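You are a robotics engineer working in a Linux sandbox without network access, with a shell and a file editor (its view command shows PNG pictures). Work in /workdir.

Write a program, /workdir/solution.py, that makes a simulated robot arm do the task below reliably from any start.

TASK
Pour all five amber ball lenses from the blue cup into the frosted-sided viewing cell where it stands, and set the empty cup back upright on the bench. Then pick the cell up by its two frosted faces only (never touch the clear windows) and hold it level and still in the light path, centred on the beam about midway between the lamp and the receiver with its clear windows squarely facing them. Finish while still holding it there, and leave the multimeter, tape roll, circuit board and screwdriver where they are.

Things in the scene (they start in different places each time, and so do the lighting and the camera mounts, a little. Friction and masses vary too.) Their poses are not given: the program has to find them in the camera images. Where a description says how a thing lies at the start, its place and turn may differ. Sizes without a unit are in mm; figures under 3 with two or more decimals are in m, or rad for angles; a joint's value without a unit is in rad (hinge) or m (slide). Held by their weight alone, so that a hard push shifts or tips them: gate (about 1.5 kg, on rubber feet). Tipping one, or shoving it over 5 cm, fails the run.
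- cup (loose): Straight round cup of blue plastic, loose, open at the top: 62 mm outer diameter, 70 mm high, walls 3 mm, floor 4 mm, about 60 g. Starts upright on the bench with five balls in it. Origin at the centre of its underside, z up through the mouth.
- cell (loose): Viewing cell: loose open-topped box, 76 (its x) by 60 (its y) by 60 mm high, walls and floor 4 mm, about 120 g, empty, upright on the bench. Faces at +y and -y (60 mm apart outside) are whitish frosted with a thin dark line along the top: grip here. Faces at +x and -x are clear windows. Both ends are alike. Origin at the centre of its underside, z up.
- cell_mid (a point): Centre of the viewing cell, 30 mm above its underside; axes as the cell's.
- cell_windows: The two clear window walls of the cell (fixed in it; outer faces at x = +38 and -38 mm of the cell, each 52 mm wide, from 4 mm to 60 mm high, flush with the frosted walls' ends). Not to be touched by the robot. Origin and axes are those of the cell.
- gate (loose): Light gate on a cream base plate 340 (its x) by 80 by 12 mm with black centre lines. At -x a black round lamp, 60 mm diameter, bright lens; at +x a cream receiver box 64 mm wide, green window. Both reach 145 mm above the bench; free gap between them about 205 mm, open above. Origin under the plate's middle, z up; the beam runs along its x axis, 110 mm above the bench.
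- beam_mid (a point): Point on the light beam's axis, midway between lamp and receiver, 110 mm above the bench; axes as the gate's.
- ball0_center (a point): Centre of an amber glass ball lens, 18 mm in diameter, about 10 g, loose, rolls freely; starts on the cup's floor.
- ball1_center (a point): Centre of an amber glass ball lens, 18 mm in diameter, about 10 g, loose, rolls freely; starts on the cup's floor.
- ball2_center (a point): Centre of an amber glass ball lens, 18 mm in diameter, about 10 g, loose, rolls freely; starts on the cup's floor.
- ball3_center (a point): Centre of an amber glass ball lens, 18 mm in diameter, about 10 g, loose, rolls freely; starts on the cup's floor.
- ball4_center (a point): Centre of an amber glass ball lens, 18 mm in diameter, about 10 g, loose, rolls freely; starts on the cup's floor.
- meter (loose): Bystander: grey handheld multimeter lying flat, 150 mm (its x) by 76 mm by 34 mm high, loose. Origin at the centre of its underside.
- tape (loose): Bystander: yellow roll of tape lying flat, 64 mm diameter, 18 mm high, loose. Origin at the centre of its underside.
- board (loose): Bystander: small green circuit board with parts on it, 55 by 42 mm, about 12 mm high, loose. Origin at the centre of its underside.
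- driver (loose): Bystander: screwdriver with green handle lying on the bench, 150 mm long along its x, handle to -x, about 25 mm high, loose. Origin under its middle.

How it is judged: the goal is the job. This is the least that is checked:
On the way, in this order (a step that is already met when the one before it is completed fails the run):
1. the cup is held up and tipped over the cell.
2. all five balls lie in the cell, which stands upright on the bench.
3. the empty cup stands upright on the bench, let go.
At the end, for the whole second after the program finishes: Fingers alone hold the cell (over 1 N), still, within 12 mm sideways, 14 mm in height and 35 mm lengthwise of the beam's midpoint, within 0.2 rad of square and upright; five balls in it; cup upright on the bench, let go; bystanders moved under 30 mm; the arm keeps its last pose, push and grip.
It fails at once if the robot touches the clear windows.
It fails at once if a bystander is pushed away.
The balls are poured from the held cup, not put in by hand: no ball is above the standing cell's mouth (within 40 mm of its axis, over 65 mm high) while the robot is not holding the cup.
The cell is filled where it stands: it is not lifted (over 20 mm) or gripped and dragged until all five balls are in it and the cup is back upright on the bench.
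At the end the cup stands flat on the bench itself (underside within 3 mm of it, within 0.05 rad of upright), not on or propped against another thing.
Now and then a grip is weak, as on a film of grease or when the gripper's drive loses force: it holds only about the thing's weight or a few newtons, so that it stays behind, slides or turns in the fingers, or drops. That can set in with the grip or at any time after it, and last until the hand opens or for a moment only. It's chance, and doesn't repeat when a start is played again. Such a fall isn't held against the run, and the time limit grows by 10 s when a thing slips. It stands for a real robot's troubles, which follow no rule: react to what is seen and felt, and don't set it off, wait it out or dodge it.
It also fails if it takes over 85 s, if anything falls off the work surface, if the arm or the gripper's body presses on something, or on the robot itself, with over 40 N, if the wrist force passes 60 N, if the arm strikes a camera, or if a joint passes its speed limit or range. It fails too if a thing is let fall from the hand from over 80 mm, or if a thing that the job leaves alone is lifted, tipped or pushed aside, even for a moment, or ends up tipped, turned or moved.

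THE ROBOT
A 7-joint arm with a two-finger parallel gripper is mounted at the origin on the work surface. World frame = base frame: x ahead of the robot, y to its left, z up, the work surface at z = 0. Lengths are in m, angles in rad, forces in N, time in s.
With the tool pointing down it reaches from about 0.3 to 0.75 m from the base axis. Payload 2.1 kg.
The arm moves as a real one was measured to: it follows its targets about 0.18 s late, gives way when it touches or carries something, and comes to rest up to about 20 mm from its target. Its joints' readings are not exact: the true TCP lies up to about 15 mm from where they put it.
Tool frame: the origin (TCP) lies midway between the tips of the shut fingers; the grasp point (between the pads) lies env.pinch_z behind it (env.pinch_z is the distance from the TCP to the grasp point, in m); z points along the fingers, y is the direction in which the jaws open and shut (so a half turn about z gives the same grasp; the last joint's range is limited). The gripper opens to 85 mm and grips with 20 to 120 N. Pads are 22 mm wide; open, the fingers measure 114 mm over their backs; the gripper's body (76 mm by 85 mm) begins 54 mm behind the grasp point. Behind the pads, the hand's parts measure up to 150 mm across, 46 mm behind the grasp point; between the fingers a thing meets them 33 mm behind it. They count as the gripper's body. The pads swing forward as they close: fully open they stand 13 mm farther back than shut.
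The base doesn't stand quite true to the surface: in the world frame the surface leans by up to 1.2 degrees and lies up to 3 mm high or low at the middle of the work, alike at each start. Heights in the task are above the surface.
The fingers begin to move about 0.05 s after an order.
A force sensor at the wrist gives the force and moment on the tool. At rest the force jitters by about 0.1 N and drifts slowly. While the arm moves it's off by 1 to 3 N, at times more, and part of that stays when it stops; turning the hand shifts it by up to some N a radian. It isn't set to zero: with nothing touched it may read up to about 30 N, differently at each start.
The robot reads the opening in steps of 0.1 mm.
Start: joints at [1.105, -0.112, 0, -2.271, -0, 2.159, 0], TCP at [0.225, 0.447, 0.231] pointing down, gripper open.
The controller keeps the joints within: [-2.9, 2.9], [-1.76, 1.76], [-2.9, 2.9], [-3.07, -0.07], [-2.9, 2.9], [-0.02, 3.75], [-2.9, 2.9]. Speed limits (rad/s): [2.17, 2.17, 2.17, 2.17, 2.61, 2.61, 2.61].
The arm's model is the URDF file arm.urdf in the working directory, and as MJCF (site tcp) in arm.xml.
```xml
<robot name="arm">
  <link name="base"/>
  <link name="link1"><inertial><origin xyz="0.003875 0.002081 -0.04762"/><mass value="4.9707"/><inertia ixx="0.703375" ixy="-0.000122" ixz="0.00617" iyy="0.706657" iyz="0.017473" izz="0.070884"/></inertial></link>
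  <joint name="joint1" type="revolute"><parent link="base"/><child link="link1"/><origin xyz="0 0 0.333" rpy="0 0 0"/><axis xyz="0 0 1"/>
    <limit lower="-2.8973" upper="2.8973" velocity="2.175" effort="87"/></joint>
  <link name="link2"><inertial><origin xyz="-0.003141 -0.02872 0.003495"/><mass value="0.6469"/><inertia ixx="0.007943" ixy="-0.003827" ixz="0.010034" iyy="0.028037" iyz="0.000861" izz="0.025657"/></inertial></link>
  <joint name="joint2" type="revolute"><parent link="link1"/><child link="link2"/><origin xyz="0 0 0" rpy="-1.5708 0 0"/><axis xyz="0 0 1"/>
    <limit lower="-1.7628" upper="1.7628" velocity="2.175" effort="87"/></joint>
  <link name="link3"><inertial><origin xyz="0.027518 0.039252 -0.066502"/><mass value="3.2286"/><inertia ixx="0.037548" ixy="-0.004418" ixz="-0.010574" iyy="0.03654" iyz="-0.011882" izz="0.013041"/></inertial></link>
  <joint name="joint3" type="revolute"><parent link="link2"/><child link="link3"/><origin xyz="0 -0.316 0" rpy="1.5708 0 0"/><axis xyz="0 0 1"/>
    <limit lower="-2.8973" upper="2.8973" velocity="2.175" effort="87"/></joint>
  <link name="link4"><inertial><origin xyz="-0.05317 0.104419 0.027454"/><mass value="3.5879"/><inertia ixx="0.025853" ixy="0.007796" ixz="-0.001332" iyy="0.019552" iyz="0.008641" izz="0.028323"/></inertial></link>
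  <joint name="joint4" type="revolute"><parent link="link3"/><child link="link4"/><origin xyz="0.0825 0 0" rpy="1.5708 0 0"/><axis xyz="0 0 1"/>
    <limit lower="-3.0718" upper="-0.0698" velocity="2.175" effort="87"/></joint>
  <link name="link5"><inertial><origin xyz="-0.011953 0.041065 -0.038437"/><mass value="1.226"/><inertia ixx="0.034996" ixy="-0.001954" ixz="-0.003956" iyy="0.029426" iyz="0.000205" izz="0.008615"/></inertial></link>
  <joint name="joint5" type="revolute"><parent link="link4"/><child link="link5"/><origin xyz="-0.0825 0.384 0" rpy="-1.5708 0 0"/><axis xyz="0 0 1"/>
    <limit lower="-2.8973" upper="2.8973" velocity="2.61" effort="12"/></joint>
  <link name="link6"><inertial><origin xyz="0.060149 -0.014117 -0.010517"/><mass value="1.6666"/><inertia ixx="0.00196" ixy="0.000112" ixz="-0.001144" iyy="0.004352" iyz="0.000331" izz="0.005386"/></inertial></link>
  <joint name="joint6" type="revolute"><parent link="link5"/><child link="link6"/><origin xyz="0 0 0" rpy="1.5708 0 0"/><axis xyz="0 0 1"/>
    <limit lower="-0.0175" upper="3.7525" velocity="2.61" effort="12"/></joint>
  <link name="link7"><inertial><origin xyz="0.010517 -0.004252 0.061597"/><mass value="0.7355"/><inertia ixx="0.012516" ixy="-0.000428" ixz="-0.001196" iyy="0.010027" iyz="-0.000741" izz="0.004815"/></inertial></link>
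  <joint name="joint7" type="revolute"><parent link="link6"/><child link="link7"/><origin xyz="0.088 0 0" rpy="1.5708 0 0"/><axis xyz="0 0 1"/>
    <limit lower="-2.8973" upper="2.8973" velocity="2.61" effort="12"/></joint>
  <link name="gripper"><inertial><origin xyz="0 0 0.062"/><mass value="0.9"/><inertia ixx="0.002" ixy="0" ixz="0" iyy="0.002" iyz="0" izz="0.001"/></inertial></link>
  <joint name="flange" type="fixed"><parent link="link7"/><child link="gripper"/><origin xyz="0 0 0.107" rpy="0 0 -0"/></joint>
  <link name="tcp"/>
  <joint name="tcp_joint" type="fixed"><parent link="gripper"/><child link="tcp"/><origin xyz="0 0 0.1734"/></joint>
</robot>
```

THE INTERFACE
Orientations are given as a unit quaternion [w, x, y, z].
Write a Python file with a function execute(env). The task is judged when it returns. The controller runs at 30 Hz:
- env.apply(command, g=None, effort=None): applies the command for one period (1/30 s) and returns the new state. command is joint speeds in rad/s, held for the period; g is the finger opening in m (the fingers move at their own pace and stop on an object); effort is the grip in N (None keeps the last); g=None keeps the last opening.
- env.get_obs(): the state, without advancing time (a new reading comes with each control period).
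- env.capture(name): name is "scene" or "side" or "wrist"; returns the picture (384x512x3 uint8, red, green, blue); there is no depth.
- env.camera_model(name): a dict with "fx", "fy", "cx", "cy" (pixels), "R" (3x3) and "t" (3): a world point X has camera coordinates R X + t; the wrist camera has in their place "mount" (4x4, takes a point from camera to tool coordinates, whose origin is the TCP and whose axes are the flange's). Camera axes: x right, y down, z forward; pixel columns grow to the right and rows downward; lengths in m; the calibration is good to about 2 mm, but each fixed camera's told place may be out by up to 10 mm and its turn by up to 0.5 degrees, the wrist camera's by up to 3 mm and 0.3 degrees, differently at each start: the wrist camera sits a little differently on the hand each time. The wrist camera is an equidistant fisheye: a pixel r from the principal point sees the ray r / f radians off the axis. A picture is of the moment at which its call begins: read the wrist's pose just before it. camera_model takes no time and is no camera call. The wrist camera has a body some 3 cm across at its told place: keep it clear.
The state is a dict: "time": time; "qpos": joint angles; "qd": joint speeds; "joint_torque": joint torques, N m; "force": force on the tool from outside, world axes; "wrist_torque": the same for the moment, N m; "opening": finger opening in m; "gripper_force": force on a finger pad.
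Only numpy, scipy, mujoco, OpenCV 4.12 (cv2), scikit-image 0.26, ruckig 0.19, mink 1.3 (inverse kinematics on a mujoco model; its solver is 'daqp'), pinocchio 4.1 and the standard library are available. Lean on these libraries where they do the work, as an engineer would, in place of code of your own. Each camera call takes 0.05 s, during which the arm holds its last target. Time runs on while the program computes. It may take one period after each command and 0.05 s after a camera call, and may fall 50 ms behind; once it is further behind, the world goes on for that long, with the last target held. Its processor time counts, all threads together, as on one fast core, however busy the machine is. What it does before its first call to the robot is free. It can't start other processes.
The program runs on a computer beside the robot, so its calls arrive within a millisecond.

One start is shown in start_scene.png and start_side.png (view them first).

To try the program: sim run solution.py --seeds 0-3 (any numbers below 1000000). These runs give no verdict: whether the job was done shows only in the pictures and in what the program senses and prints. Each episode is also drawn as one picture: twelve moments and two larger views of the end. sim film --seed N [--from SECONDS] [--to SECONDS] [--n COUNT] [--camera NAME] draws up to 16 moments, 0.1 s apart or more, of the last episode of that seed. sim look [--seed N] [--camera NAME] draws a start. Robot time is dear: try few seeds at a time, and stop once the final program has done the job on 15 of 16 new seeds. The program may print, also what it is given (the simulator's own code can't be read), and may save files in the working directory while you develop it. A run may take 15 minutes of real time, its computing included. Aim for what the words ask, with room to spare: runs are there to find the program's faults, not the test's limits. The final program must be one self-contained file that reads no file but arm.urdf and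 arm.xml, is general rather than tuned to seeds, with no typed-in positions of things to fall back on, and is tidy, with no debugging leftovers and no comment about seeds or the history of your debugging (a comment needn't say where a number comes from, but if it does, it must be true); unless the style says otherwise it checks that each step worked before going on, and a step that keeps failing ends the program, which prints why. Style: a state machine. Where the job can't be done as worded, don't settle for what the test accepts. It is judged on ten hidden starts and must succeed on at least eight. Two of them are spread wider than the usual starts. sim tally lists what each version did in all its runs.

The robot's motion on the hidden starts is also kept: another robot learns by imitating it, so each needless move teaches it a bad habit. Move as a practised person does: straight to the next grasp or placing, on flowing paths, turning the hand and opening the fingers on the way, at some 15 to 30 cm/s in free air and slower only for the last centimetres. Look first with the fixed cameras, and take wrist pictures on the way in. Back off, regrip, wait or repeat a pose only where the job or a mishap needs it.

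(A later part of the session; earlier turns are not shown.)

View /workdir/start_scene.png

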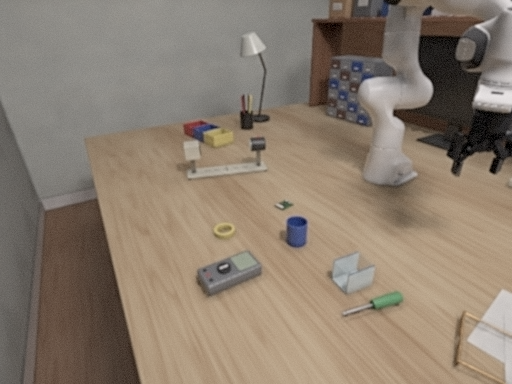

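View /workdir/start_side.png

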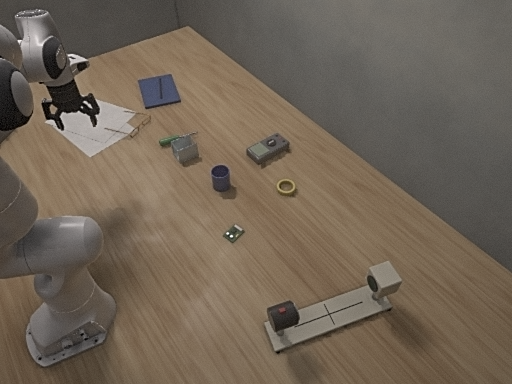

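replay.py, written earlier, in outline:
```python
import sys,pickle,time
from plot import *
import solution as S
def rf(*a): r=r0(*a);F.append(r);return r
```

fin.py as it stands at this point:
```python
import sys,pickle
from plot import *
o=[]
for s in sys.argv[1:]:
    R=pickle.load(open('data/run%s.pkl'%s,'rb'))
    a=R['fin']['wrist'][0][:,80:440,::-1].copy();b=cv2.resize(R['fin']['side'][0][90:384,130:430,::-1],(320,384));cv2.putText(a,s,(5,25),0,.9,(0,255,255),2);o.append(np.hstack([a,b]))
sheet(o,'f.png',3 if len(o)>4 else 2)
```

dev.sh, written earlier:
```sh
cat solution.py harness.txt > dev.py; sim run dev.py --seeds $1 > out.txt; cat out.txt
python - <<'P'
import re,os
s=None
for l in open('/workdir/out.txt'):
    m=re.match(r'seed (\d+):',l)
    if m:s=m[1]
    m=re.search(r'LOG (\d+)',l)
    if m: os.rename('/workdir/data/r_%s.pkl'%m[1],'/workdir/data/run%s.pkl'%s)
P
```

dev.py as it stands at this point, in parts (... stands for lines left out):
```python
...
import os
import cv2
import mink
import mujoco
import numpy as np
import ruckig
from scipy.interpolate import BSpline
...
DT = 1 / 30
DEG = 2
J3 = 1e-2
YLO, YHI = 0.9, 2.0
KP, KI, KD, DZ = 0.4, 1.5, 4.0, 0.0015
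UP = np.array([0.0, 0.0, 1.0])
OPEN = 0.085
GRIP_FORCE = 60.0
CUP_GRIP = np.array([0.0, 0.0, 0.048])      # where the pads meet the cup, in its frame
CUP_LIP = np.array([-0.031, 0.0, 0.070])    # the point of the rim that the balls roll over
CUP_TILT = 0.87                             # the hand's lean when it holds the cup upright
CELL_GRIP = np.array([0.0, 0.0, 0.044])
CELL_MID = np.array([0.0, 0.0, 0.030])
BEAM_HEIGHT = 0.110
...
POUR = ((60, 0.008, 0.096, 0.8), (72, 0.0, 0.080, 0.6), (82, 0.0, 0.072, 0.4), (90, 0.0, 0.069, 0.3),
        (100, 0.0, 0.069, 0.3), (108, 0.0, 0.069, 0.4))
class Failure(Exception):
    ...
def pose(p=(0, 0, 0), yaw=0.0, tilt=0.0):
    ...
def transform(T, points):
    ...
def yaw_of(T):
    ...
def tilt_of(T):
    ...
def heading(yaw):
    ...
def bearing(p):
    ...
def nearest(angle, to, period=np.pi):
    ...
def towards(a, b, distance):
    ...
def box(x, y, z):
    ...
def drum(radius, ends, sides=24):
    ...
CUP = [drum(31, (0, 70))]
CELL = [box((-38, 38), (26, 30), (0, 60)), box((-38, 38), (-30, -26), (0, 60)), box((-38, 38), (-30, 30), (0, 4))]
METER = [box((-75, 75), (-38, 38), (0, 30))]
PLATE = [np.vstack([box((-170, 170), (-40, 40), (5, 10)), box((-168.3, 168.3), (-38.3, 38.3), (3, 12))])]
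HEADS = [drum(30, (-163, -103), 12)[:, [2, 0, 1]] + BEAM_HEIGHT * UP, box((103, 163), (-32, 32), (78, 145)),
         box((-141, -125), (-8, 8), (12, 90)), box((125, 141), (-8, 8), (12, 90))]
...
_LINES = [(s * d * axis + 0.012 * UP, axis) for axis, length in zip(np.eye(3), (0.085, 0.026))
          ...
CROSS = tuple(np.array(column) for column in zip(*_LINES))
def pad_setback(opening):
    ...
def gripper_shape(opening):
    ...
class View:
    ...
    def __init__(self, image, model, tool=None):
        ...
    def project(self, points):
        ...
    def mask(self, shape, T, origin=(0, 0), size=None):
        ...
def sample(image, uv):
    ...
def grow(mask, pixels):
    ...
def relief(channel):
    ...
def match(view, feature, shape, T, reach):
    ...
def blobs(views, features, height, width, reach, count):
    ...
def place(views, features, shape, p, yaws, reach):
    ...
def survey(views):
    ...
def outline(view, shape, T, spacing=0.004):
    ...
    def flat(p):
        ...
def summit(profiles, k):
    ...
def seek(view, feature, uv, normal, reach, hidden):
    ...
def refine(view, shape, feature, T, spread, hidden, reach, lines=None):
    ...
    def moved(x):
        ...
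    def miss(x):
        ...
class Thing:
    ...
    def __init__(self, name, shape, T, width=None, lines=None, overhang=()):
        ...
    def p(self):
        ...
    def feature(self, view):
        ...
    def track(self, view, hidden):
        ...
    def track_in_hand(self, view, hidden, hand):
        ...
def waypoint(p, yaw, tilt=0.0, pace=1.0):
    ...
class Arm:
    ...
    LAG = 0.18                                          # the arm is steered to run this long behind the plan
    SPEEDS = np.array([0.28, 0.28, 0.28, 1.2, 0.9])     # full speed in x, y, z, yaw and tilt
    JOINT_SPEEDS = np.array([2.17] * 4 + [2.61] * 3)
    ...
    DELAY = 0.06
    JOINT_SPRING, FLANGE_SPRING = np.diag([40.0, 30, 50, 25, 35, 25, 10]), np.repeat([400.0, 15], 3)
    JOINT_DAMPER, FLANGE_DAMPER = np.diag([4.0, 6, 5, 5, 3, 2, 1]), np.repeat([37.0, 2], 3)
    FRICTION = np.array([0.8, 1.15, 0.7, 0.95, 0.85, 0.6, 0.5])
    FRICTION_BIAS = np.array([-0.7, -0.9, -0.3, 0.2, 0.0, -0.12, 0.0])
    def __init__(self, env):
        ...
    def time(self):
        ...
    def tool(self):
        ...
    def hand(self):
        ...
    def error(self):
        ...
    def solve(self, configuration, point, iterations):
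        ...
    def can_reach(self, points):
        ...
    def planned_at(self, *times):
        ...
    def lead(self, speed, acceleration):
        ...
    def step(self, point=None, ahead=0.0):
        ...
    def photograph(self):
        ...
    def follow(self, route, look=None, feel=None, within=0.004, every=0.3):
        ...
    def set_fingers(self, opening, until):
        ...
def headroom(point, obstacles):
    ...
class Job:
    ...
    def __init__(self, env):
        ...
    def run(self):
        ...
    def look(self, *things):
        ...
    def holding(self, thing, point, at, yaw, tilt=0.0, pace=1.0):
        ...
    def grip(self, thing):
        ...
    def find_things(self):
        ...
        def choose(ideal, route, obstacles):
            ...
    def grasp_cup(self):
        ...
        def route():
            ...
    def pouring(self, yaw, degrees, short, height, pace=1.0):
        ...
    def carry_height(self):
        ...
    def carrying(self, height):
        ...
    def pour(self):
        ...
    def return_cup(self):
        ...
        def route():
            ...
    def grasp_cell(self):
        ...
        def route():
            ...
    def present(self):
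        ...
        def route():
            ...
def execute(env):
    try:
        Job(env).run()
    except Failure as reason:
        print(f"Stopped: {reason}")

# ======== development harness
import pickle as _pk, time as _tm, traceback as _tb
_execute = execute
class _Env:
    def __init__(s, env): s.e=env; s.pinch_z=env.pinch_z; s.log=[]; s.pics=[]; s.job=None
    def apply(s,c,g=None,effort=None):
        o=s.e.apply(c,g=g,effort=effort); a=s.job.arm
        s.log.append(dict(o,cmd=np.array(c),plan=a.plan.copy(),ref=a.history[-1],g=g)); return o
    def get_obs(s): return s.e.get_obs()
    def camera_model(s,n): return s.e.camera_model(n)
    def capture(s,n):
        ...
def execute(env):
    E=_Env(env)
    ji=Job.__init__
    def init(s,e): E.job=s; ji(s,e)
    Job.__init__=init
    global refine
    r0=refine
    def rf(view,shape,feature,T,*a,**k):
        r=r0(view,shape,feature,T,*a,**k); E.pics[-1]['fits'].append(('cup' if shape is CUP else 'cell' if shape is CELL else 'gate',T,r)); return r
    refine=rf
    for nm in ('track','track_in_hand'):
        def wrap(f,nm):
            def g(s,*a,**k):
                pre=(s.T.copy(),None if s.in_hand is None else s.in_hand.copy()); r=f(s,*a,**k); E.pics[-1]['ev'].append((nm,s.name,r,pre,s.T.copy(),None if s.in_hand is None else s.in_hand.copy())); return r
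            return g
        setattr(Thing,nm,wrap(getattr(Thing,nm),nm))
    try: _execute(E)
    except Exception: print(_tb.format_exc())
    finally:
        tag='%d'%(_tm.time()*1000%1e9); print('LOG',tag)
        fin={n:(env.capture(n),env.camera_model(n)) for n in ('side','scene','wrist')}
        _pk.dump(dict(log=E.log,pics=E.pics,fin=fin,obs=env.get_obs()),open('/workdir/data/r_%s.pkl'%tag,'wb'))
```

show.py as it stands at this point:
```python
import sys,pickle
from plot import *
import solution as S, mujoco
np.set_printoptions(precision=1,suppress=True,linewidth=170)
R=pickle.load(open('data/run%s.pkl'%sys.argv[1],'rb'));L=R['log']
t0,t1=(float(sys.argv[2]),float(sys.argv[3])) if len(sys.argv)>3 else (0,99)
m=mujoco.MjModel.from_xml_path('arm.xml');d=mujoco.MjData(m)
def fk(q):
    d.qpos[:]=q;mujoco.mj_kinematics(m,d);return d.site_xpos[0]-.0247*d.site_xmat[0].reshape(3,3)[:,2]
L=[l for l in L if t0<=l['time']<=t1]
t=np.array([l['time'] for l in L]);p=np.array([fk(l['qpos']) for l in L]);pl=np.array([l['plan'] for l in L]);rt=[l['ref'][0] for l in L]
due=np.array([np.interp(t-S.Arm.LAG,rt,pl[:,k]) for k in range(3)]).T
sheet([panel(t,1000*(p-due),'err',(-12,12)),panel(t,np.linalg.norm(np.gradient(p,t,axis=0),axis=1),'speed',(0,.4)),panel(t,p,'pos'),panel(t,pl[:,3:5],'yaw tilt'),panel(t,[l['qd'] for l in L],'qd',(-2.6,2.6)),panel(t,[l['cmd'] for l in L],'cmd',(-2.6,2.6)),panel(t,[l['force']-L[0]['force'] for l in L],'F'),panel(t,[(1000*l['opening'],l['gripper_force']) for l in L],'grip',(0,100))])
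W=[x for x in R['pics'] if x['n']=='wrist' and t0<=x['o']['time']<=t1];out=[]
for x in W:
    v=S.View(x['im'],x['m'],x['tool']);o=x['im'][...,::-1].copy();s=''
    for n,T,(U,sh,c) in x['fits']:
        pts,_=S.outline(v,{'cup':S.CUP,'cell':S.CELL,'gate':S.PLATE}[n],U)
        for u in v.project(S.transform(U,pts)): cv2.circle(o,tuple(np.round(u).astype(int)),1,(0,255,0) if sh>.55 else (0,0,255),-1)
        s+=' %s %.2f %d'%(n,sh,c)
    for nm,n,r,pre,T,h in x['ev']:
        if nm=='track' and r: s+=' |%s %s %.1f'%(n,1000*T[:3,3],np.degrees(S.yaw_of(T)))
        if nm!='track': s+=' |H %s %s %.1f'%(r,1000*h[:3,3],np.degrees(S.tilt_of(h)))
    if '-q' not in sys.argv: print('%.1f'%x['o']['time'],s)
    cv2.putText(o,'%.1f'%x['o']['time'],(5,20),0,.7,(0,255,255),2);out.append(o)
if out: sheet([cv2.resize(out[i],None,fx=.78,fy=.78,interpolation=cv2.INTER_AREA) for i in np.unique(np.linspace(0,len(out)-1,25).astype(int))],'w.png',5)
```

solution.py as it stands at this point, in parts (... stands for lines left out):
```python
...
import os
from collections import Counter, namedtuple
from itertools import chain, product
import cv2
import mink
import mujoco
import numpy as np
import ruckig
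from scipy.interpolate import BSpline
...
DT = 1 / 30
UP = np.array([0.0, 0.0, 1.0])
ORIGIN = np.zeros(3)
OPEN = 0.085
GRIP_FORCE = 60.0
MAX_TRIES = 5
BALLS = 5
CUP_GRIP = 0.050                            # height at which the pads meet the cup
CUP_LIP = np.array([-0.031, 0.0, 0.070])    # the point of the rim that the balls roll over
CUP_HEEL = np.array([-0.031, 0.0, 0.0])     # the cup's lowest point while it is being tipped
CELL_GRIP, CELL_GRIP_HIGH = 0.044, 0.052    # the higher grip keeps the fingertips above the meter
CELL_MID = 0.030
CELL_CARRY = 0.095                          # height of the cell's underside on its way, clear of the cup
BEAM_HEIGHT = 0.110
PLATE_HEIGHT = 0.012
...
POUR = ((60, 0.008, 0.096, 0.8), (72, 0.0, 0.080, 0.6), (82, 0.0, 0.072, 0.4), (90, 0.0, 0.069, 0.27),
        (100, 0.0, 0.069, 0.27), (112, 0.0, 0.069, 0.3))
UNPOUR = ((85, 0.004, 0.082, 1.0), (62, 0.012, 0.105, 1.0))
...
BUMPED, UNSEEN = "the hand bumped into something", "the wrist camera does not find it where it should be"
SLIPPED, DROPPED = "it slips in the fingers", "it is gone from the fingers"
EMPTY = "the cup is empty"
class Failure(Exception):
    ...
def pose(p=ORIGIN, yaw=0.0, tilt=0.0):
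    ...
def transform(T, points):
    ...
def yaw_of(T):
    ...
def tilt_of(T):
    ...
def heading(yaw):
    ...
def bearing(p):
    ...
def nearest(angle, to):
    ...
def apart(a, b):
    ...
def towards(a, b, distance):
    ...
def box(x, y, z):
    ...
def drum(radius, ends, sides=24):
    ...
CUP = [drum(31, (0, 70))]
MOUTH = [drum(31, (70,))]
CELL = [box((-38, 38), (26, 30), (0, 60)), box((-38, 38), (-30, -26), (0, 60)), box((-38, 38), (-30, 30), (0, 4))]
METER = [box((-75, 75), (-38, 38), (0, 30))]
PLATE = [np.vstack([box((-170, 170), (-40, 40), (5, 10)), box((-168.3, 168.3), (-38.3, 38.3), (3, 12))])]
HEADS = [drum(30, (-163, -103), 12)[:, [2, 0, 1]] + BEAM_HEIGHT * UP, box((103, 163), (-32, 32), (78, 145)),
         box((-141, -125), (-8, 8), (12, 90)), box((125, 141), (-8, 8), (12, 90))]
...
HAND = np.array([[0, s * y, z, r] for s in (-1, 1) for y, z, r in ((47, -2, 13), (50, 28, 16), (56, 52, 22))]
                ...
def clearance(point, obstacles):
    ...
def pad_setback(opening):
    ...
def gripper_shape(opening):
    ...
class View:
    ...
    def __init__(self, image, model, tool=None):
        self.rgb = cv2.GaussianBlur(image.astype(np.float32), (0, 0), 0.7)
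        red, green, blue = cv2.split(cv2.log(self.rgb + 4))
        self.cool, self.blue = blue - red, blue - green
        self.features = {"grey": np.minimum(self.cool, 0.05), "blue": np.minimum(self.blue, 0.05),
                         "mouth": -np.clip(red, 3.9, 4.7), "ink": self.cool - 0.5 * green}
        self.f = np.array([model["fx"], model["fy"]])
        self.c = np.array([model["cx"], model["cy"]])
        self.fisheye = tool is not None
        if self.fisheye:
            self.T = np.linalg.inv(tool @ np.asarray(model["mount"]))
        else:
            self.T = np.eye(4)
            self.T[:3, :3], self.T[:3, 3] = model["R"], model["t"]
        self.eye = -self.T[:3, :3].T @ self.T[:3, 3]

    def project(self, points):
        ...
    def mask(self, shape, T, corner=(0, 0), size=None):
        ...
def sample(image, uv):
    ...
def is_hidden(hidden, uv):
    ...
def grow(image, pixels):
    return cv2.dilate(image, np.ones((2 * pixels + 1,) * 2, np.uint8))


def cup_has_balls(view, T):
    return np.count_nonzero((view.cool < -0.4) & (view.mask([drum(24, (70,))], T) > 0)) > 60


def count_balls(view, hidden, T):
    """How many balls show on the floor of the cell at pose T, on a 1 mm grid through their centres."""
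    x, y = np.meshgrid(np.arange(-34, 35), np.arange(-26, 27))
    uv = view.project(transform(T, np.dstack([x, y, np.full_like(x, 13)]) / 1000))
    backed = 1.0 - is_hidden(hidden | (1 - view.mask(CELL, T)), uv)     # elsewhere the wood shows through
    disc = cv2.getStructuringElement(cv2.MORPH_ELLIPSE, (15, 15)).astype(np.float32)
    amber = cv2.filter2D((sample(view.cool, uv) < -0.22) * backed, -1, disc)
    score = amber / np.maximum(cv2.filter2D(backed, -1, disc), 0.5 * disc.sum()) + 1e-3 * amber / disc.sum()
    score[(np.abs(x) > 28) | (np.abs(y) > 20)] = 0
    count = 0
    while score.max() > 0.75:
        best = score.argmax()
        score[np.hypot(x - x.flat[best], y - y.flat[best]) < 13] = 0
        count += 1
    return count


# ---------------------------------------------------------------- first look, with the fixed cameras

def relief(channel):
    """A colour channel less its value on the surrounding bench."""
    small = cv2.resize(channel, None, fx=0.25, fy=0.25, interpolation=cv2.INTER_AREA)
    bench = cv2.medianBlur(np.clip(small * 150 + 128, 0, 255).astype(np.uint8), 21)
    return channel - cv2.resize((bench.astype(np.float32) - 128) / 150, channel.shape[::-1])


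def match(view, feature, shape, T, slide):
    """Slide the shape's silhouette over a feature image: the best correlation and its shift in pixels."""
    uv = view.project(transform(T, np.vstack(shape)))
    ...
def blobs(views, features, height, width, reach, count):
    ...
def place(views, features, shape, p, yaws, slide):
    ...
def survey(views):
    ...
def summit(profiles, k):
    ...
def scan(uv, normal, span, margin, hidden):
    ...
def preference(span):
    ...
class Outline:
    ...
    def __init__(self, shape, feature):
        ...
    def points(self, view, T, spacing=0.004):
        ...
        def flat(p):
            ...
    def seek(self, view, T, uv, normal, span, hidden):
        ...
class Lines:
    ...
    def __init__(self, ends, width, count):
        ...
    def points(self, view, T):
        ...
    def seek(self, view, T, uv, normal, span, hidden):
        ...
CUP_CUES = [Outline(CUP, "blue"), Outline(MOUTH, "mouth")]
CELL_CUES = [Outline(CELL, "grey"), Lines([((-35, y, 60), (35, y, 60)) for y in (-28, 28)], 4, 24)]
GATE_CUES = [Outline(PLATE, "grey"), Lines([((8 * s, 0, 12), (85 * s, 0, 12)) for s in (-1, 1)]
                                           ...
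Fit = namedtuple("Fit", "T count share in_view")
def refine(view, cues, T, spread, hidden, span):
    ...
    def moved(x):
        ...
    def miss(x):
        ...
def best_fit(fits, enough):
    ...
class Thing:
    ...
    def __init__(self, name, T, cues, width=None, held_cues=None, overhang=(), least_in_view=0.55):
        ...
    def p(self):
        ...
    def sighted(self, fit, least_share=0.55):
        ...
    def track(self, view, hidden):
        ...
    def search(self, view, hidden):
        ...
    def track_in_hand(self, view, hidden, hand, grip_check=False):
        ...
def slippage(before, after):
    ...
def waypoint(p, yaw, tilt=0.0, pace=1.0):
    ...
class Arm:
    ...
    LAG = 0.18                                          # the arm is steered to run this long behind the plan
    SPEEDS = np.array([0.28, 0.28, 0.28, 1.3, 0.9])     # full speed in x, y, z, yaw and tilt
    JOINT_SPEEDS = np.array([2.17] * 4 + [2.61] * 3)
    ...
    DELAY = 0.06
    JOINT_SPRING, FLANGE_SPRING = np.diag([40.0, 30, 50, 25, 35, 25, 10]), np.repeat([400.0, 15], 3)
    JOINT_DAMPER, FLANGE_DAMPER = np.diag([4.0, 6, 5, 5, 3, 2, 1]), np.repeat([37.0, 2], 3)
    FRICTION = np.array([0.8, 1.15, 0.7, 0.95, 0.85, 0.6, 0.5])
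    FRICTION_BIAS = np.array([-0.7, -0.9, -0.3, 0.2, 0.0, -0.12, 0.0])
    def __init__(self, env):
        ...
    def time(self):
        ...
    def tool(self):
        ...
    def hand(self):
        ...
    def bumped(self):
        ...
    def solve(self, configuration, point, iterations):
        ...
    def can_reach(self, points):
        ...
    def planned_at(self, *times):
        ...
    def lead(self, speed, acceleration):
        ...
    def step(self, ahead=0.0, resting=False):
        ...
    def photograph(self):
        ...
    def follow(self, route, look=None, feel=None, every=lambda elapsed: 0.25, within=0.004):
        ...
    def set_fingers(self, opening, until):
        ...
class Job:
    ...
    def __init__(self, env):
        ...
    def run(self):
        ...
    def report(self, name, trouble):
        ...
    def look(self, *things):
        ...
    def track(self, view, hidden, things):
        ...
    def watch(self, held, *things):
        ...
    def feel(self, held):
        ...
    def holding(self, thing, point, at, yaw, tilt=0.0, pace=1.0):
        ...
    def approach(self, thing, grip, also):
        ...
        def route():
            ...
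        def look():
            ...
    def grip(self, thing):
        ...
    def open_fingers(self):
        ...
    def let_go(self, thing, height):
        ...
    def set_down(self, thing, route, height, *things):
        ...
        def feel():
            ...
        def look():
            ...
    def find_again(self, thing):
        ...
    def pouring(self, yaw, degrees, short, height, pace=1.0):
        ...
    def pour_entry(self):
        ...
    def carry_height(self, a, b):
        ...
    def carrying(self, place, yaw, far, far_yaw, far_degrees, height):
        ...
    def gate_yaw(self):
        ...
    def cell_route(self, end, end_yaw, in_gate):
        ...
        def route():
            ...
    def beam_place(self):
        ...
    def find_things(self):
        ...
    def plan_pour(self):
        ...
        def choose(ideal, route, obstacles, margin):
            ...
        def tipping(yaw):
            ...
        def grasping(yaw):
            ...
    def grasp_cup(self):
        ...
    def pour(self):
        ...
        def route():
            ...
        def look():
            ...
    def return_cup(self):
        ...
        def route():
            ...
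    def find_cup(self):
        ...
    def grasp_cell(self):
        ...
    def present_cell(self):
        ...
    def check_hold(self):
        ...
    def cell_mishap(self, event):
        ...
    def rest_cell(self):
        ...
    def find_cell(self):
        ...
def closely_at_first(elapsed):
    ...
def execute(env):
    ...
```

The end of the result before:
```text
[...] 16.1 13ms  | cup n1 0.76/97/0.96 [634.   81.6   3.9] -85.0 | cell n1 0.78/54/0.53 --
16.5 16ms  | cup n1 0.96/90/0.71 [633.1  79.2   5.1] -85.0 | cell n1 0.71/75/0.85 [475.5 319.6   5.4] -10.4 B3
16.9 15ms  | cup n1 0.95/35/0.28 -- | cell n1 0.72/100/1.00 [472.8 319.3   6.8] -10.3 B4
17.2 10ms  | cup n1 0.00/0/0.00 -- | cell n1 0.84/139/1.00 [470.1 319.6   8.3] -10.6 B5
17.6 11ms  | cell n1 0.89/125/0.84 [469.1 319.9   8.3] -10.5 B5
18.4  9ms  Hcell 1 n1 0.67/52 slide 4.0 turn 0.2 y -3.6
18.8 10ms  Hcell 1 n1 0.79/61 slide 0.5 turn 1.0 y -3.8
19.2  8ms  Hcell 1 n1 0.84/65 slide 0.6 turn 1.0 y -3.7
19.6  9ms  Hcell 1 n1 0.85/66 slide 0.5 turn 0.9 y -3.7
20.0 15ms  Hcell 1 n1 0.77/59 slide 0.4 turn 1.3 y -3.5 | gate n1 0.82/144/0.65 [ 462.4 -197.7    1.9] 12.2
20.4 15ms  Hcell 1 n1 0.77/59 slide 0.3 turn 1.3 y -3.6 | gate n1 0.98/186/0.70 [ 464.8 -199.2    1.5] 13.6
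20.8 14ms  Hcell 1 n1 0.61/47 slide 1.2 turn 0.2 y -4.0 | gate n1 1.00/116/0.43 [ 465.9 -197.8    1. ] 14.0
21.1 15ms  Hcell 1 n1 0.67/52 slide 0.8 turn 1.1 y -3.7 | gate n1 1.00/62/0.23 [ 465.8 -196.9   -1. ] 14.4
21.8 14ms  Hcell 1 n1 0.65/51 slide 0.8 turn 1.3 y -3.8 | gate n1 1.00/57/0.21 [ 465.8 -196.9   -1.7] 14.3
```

```bash
cd /workdir; python - <<'E'
s=open('solution.py').read()
s=s.replace('''"mouth": -np.clip(red, 3.9, 4.7), "ink": self.cool - 0.5 * green}''','''"mouth": np.minimum(self.blue, 0.3) - np.clip(self.rgb[..., 0], 60, 150) / 150,
                         "ink": self.cool - 0.5 * green}''')
open('solution.py','w').write(s)
E
cat > t10.py <<'E'
from replay import *
O=[];c0=S.count_balls
def cb(view,hid,T):
    x,y=np.meshgrid(np.arange(-34,35),np.arange(-26,27));uv=view.project(S.transform(T,np.dstack([x,y,np.full_like(x,13)])/1000));e=S.transform(np.linalg.inv(T),view.eye);n=c0(view,hid,T)
    if abs(e[1])<.6*e[2] and S.sample(view.cool,uv).min()<-.3:
        a=np.hstack([S.sample(view.rgb,uv)[...,::-1].astype('u1'),cv2.applyColorMap(np.clip((.2-S.sample(view.cool,uv))*250,0,255).astype('u1'),cv2.COLORMAP_TURBO)]);a=cv2.resize(a,None,fx=2.4,fy=2.4);cv2.putText(a,str(n),(2,20),0,.8,(0,255,255),2);O.append(a)
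    return n
S.count_balls=cb
for s in sys.argv[1:]: replay(s,False)
sheet(O[:84],'m.png',6)
E
python t10.py 0 1 2 3; python replay.py 0 1 2 3 | grep -o 'Hcup.*amber' | awk '{printf "%s/%s/%s  ", $4,$6,$8} NR%9==0{print ""}'
```

View /workdir/m.png

```text
0.92/45/1.0/0.0  0.92/45/0.1/0.1  0.96/47/0.3/0.2  0.94/46/0.1/0.2  0.96/47/0.0/0.1  0.94/46/0.0/0.2  0.86/42/0.6/0.1  0.84/41/0.2/0.6  0.86/42/0.6/0.5  
0.90/44/0.3/0.8  0.90/44/0.7/0.2  0.90/44/0.4/0.5  0.92/45/0.4/1.1  0.94/46/0.5/0.9  0.94/46/0.5/1.0  0.98/48/0.5/0.8  0.98/48/0.5/0.8  0.94/46/0.5/0.9  
0.94/46/0.5/1.1  0.96/47/0.4/1.4  0.84/41/0.5/0.4  0.88/43/0.5/0.4  0.94/46/0.5/0.5  0.96/47/0.5/0.5  0.96/47/0.5/0.7  0.96/47/0.5/0.6  0.96/47/0.4/0.6  
0.92/45/4.1/0.0  0.86/42/0.6/0.6  0.90/44/0.4/0.6  0.88/43/0.3/0.4  0.94/46/0.1/0.1  0.92/45/0.1/0.3  0.82/40/0.4/0.2  0.90/44/0.8/0.2  0.80/39/0.8/0.3  
0.82/40/0.6/0.2  0.82/40/0.5/0.3  0.84/41/0.2/0.1  0.90/44/0.5/0.8  0.92/45/0.5/0.7  0.92/45/0.6/0.8  0.90/44/0.5/0.8  0.92/45/0.5/0.8  0.82/40/0.5/0.4  
0.94/46/0.7/1.1  0.92/45/0.7/1.2  0.94/46/0.6/0.9  0.92/45/0.6/1.0  0.94/46/0.5/1.0  0.92/45/0.5/1.1  0.90/44/0.5/1.1  0.90/44/0.5/1.1  0.92/45/0.5/1.1  
0.92/45/1.6/0.0  0.94/46/0.5/0.4  0.94/46/0.4/0.4  0.92/45/0.6/0.5  0.88/43/0.1/0.1  0.80/39/0.1/0.1  0.84/41/0.3/0.1  0.71/35/0.2/1.8  0.82/40/0.3/0.1  
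0.84/41/0.1/0.7  0.82/40/0.3/0.9  0.82/40/0.2/0.3  0.94/46/0.4/0.2  0.94/46/0.4/0.3  0.94/46/0.4/0.5  0.96/47/0.4/0.5  0.92/45/0.4/0.4  0.88/43/0.4/0.2  
0.84/41/0.5/1.2  0.86/42/0.4/0.7  0.86/42/0.5/0.9  0.96/47/0.6/0.7  0.90/44/0.7/0.4  0.96/47/0.5/0.9  0.96/47/0.5/0.8  0.98/48/0.5/0.9  1.00/49/0.5/0.6  
1.00/49/0.5/0.5  0.96/47/1.7/0.0  0.94/46/0.7/0.8  0.92/45/0.8/0.8  0.96/47/0.9/1.0  0.92/45/0.5/0.5  0.94/46/0.3/0.7  0.90/44/0.1/0.3  0.94/46/0.3/0.9  
0.92/45/0.2/1.0  0.94/46/0.7/1.0  0.94/46/0.2/0.6  0.98/48/0.3/1.2  0.96/47/0.2/1.2  0.96/47/0.2/1.3  0.96/47/0.3/1.4  0.98/48/0.2/1.3  0.94/46/0.3/1.3  
0.94/46/0.2/1.4  0.94/46/0.2/1.5  0.90/44/0.2/1.1  0.96/47/0.8/1.6  0.86/42/0.5/1.1  0.98/48/0.2/0.8  0.94/46/0.3/0.6
```

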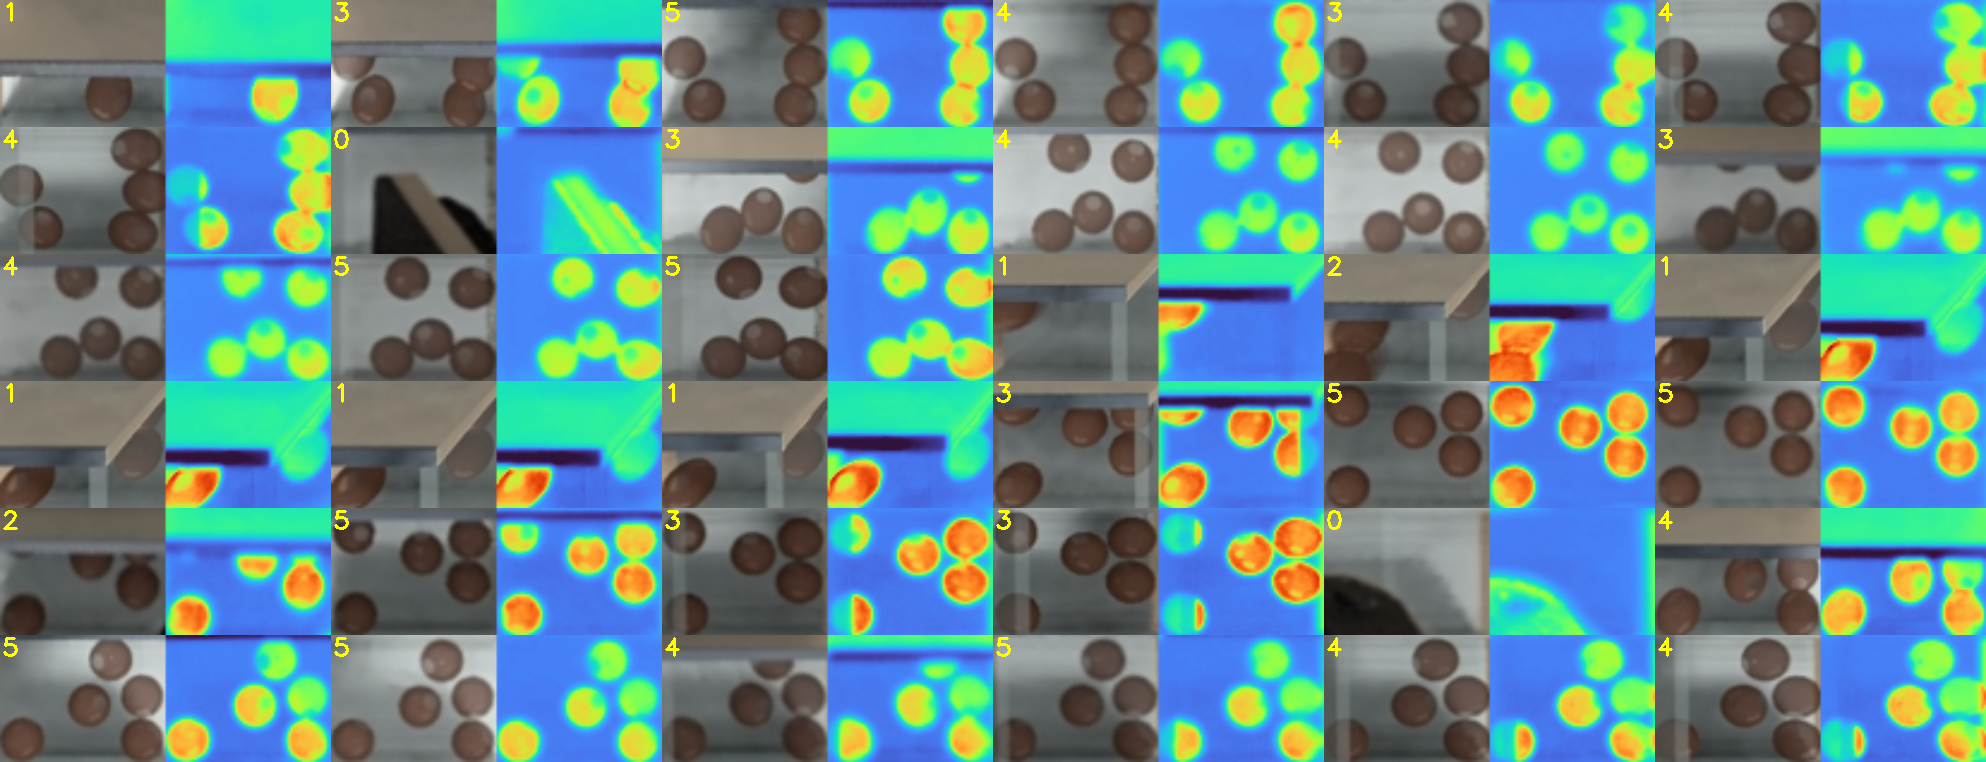

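```bash
cd /workdir; python - <<'E'
s=open('solution.py').read()
a=s.index("def count_balls");b=s.index("# ---------------------------------------------------------------- first look")
s=s[:a]+'''def count_balls(view, hidden, T):
    """How many balls show on the floor of the cell at pose T, on a 1 mm grid through their centres."""
    x, y = np.meshgrid(np.arange(-34, 35), np.arange(-26, 27))
    uv = view.project(transform(T, np.dstack([x, y, np.full_like(x, 13)]) / 1000))
    eye = 1000 * transform(np.linalg.inv(T), view.eye)
    over_rim = np.abs(y + (eye[1] - y) * 47 / (eye[2] - 13)) < 26
    shown = over_rim & (is_hidden(hidden | (1 - view.mask(CELL, T)), uv) == 0)
    if shown.mean() < 0.7:
        return 0
    cool = sample(view.cool, uv)
    amber = (shown & (cool < np.percentile(cool[shown], 80) - 0.1)).astype(np.float32)
    disc = cv2.getStructuringElement(cv2.MORPH_ELLIPSE, (17, 17)).astype(np.float32)
    possible = (np.abs(x) <= 27) & (np.abs(y) <= 19)
    count = 0
    while True:
        cover = cv2.filter2D(amber, -1, disc / disc.sum(), borderType=cv2.BORDER_CONSTANT) * possible
        best = cover.argmax()
        if cover.flat[best] < 0.55:
            return count
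        amber[np.hypot(x - x.flat[best], y - y.flat[best]) < 10] = 0
        count += 1


'''+s[b:]
open('solution.py','w').write(s)
h=open('harness.txt').read()
h=h.replace("""def rf(view,shape,feature,T,*a,**k):
        r=r0(view,shape,feature,T,*a,**k); E.pics[-1]['fits'].append(('cup' if shape is CUP else 'cell' if shape is CELL else 'gate',T,r)); return r""","""def rf(view,cues,T,*a,**k):
        shape=cues[0].shape; r=r0(view,cues,T,*a,**k); E.pics[-1]['fits'].append(('cup' if shape is CUP else 'mouth' if shape is MOUTH else 'cell' if shape is CELL else 'gate',T,tuple(r))); return r""").replace("('track','track_in_hand')","('track','track_in_hand','search')")
h=h.replace("        o=s.e.apply(c,g=g,effort=effort)","        if FAULT: g,effort=FAULT(s,g,effort)\n        o=s.e.apply(c,g=g,effort=effort)").replace("_execute = execute","_execute = execute\nFAULT=None")
open('harness.txt','w').write(h)
w=open('show.py').read()
a=w.index("    for n,T,(U,sh,c)");b=w.index("    for nm,n,r,pre")
w=w[:a]+'''    for n in sorted({f[0] for f in x['fits']}):
        FF=[f[2] for f in x['fits'] if f[0]==n];U,c,sh,iv=max(FF,key=lambda f:f[1])
        pts,_=S.Outline({'cup':S.CUP,'mouth':S.MOUTH,'cell':S.CELL,'gate':S.PLATE}[n],'').points(v,U)
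        for u in v.project(S.transform(U,pts)): cv2.circle(o,tuple(np.round(u).astype(int)),1,(0,255,0) if sh>.55 else (0,0,255),-1)
        s+=' %s n%d %.2f/%d/%.2f'%(n,len(FF),sh,c,iv)
'''+w[b:]
w=w.replace("nm=='track' and r","nm!='track_in_hand' and r").replace("if nm!='track':","if nm=='track_in_hand':")
open('show.py','w').write(w)
E
for s in 0 1 2 3; do python replay.py $s | grep -o 'B[0-9]*$' | tr '\n' ' '; echo; done; bash dev.sh 4-9; python fin.py 4 5 6 7 8 9
```

View /workdir/f.png

```text
B0 B0 B0 B0 B0 B0 B0 B0 B0 B0 B0 B0 B5 B5 B5 B5 B5 
B0 B0 B0 B0 B0 B0 B0 B0 B0 B0 B0 B0 B0 B0 B0 B0 B5 B5 B0 B5 B5 B5 
B0 B0 B0 B0 B0 B0 B0 B0 B0 B0 B0 B0 B5 B5 B5 B0 B5 B5 B5 
B0 B0 B0 B0 B0 B0 B0 B0 B0 B0 B0 B0 B0 B0 B5 B5 B4 B5 B5 B5 
seed 4: ran (22.62 s, 0.2 s of it while the program computed)
  peaks (forces smoothed over 0.04 s; joint_speed as a share of its limit): {'wrist_N': 9.96, 'joint_speed': 0.61}
  printed:
      0.0 s  find_things
      0.0 s  plan_pour
      0.0 s  grasp_cup
      3.9 s  pour
      8.8 s  return_cup
     12.9 s  grasp_cell
     17.0 s  present_cell
     20.9 s  check_hold
    Done: the cell is held -1 mm along, -2 mm beside and -0 mm above the beam's midpoint, -0.00 rad from square.
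    LOG 218836972
seed 5: ran (20.27 s, 0.2 s of it while the program computed)
  peaks (forces smoothed over 0.04 s; joint_speed as a share of its limit): {'wrist_N': 5.36, 'joint_speed': 0.61}
  printed:
      0.0 s  find_things
      0.0 s  plan_pour
      0.0 s  grasp_cup
      3.6 s  pour
      8.3 s  return_cup
     12.0 s  grasp_cell
     15.8 s  present_cell
     18.5 s  check_hold
    Done: the cell is held -1 mm along, -0 mm beside and +1 mm above the beam's midpoint, -0.00 rad from square.
    LOG 218832721
seed 6: ran (19.52 s, 0.28 s of it while the program computed)
  peaks (forces smoothed over 0.04 s; joint_speed as a share of its limit): {'wrist_N': 4.76, 'joint_speed': 0.58}
  printed:
      0.0 s  find_things
      0.0 s  plan_pour
      0.0 s  grasp_cup
      3.7 s  pour
      8.1 s  return_cup
     11.7 s  grasp_cell
     15.3 s  present_cell
     17.7 s  check_hold
    Done: the cell is held -0 mm along, -1 mm beside and -2 mm above the beam's midpoint, -0.01 rad from square.
    LOG 218831337
seed 7: ran (20.89 s, 0.29 s of it while the program computed)
  peaks (forces smoothed over 0.04 s; joint_speed as a share of its limit): {'wrist_N': 4.85, 'joint_speed': 0.58}
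  printed:
      0.0 s  find_things
      0.0 s  plan_pour
      0.0 s  grasp_cup
      3.9 s  pour
      8.5 s  return_cup
     12.2 s  grasp_cell
     15.6 s  present_cell
     19.1 s  check_hold
    Done: the cell is held -1 mm along, -1 mm beside and -0 mm above the beam's midpoint, -0.00 rad from square.
    LOG 218834192
seed 8: ran (20.22 s, 0.23 s of it while the program computed)
  peaks (forces smoothed over 0.04 s; joint_speed as a share of its limit): {'wrist_N': 7.02, 'joint_speed': 0.54}
  printed:
      0.0 s  find_things
      0.0 s  plan_pour
      0.0 s  grasp_cup
      3.5 s  pour
      8.2 s  return_cup
     11.8 s  grasp_cell
     15.7 s  present_cell
     18.4 s  check_hold
    Done: the cell is held -1 mm along, -0 mm beside and -0 mm above the beam's midpoint, -0.00 rad from square.
    LOG 218893801
seed 9: ran (19.97 s, 0.18 s of it while the program computed)
  peaks (forces smoothed over 0.04 s; joint_speed as a share of its limit): {'wrist_N': 4.68, 'joint_speed': 0.52}
  printed:
      0.0 s  find_things
      0.0 s  plan_pour
      0.0 s  grasp_cup
      3.5 s  pour
      7.8 s  return_cup
     11.5 s  grasp_cell
     14.9 s  present_cell
     18.2 s  check_hold
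    Done: the cell is held -1 mm along, +1 mm beside and +0 mm above the beam's midpoint, -0.00 rad from square.
    LOG 218893653
seed 4 drawn, picture: /workdir/pics/film_57_4.png
seed 5 drawn, picture: /workdir/pics/film_57_5.png
seed 6 drawn, picture: /workdir/pics/film_57_6.png
seed 7 drawn, picture: /workdir/pics/film_57_7.png
seed 8 drawn, picture: /workdir/pics/film_57_8.png
seed 9 drawn, picture: /workdir/pics/film_57_9.png
6 run
```

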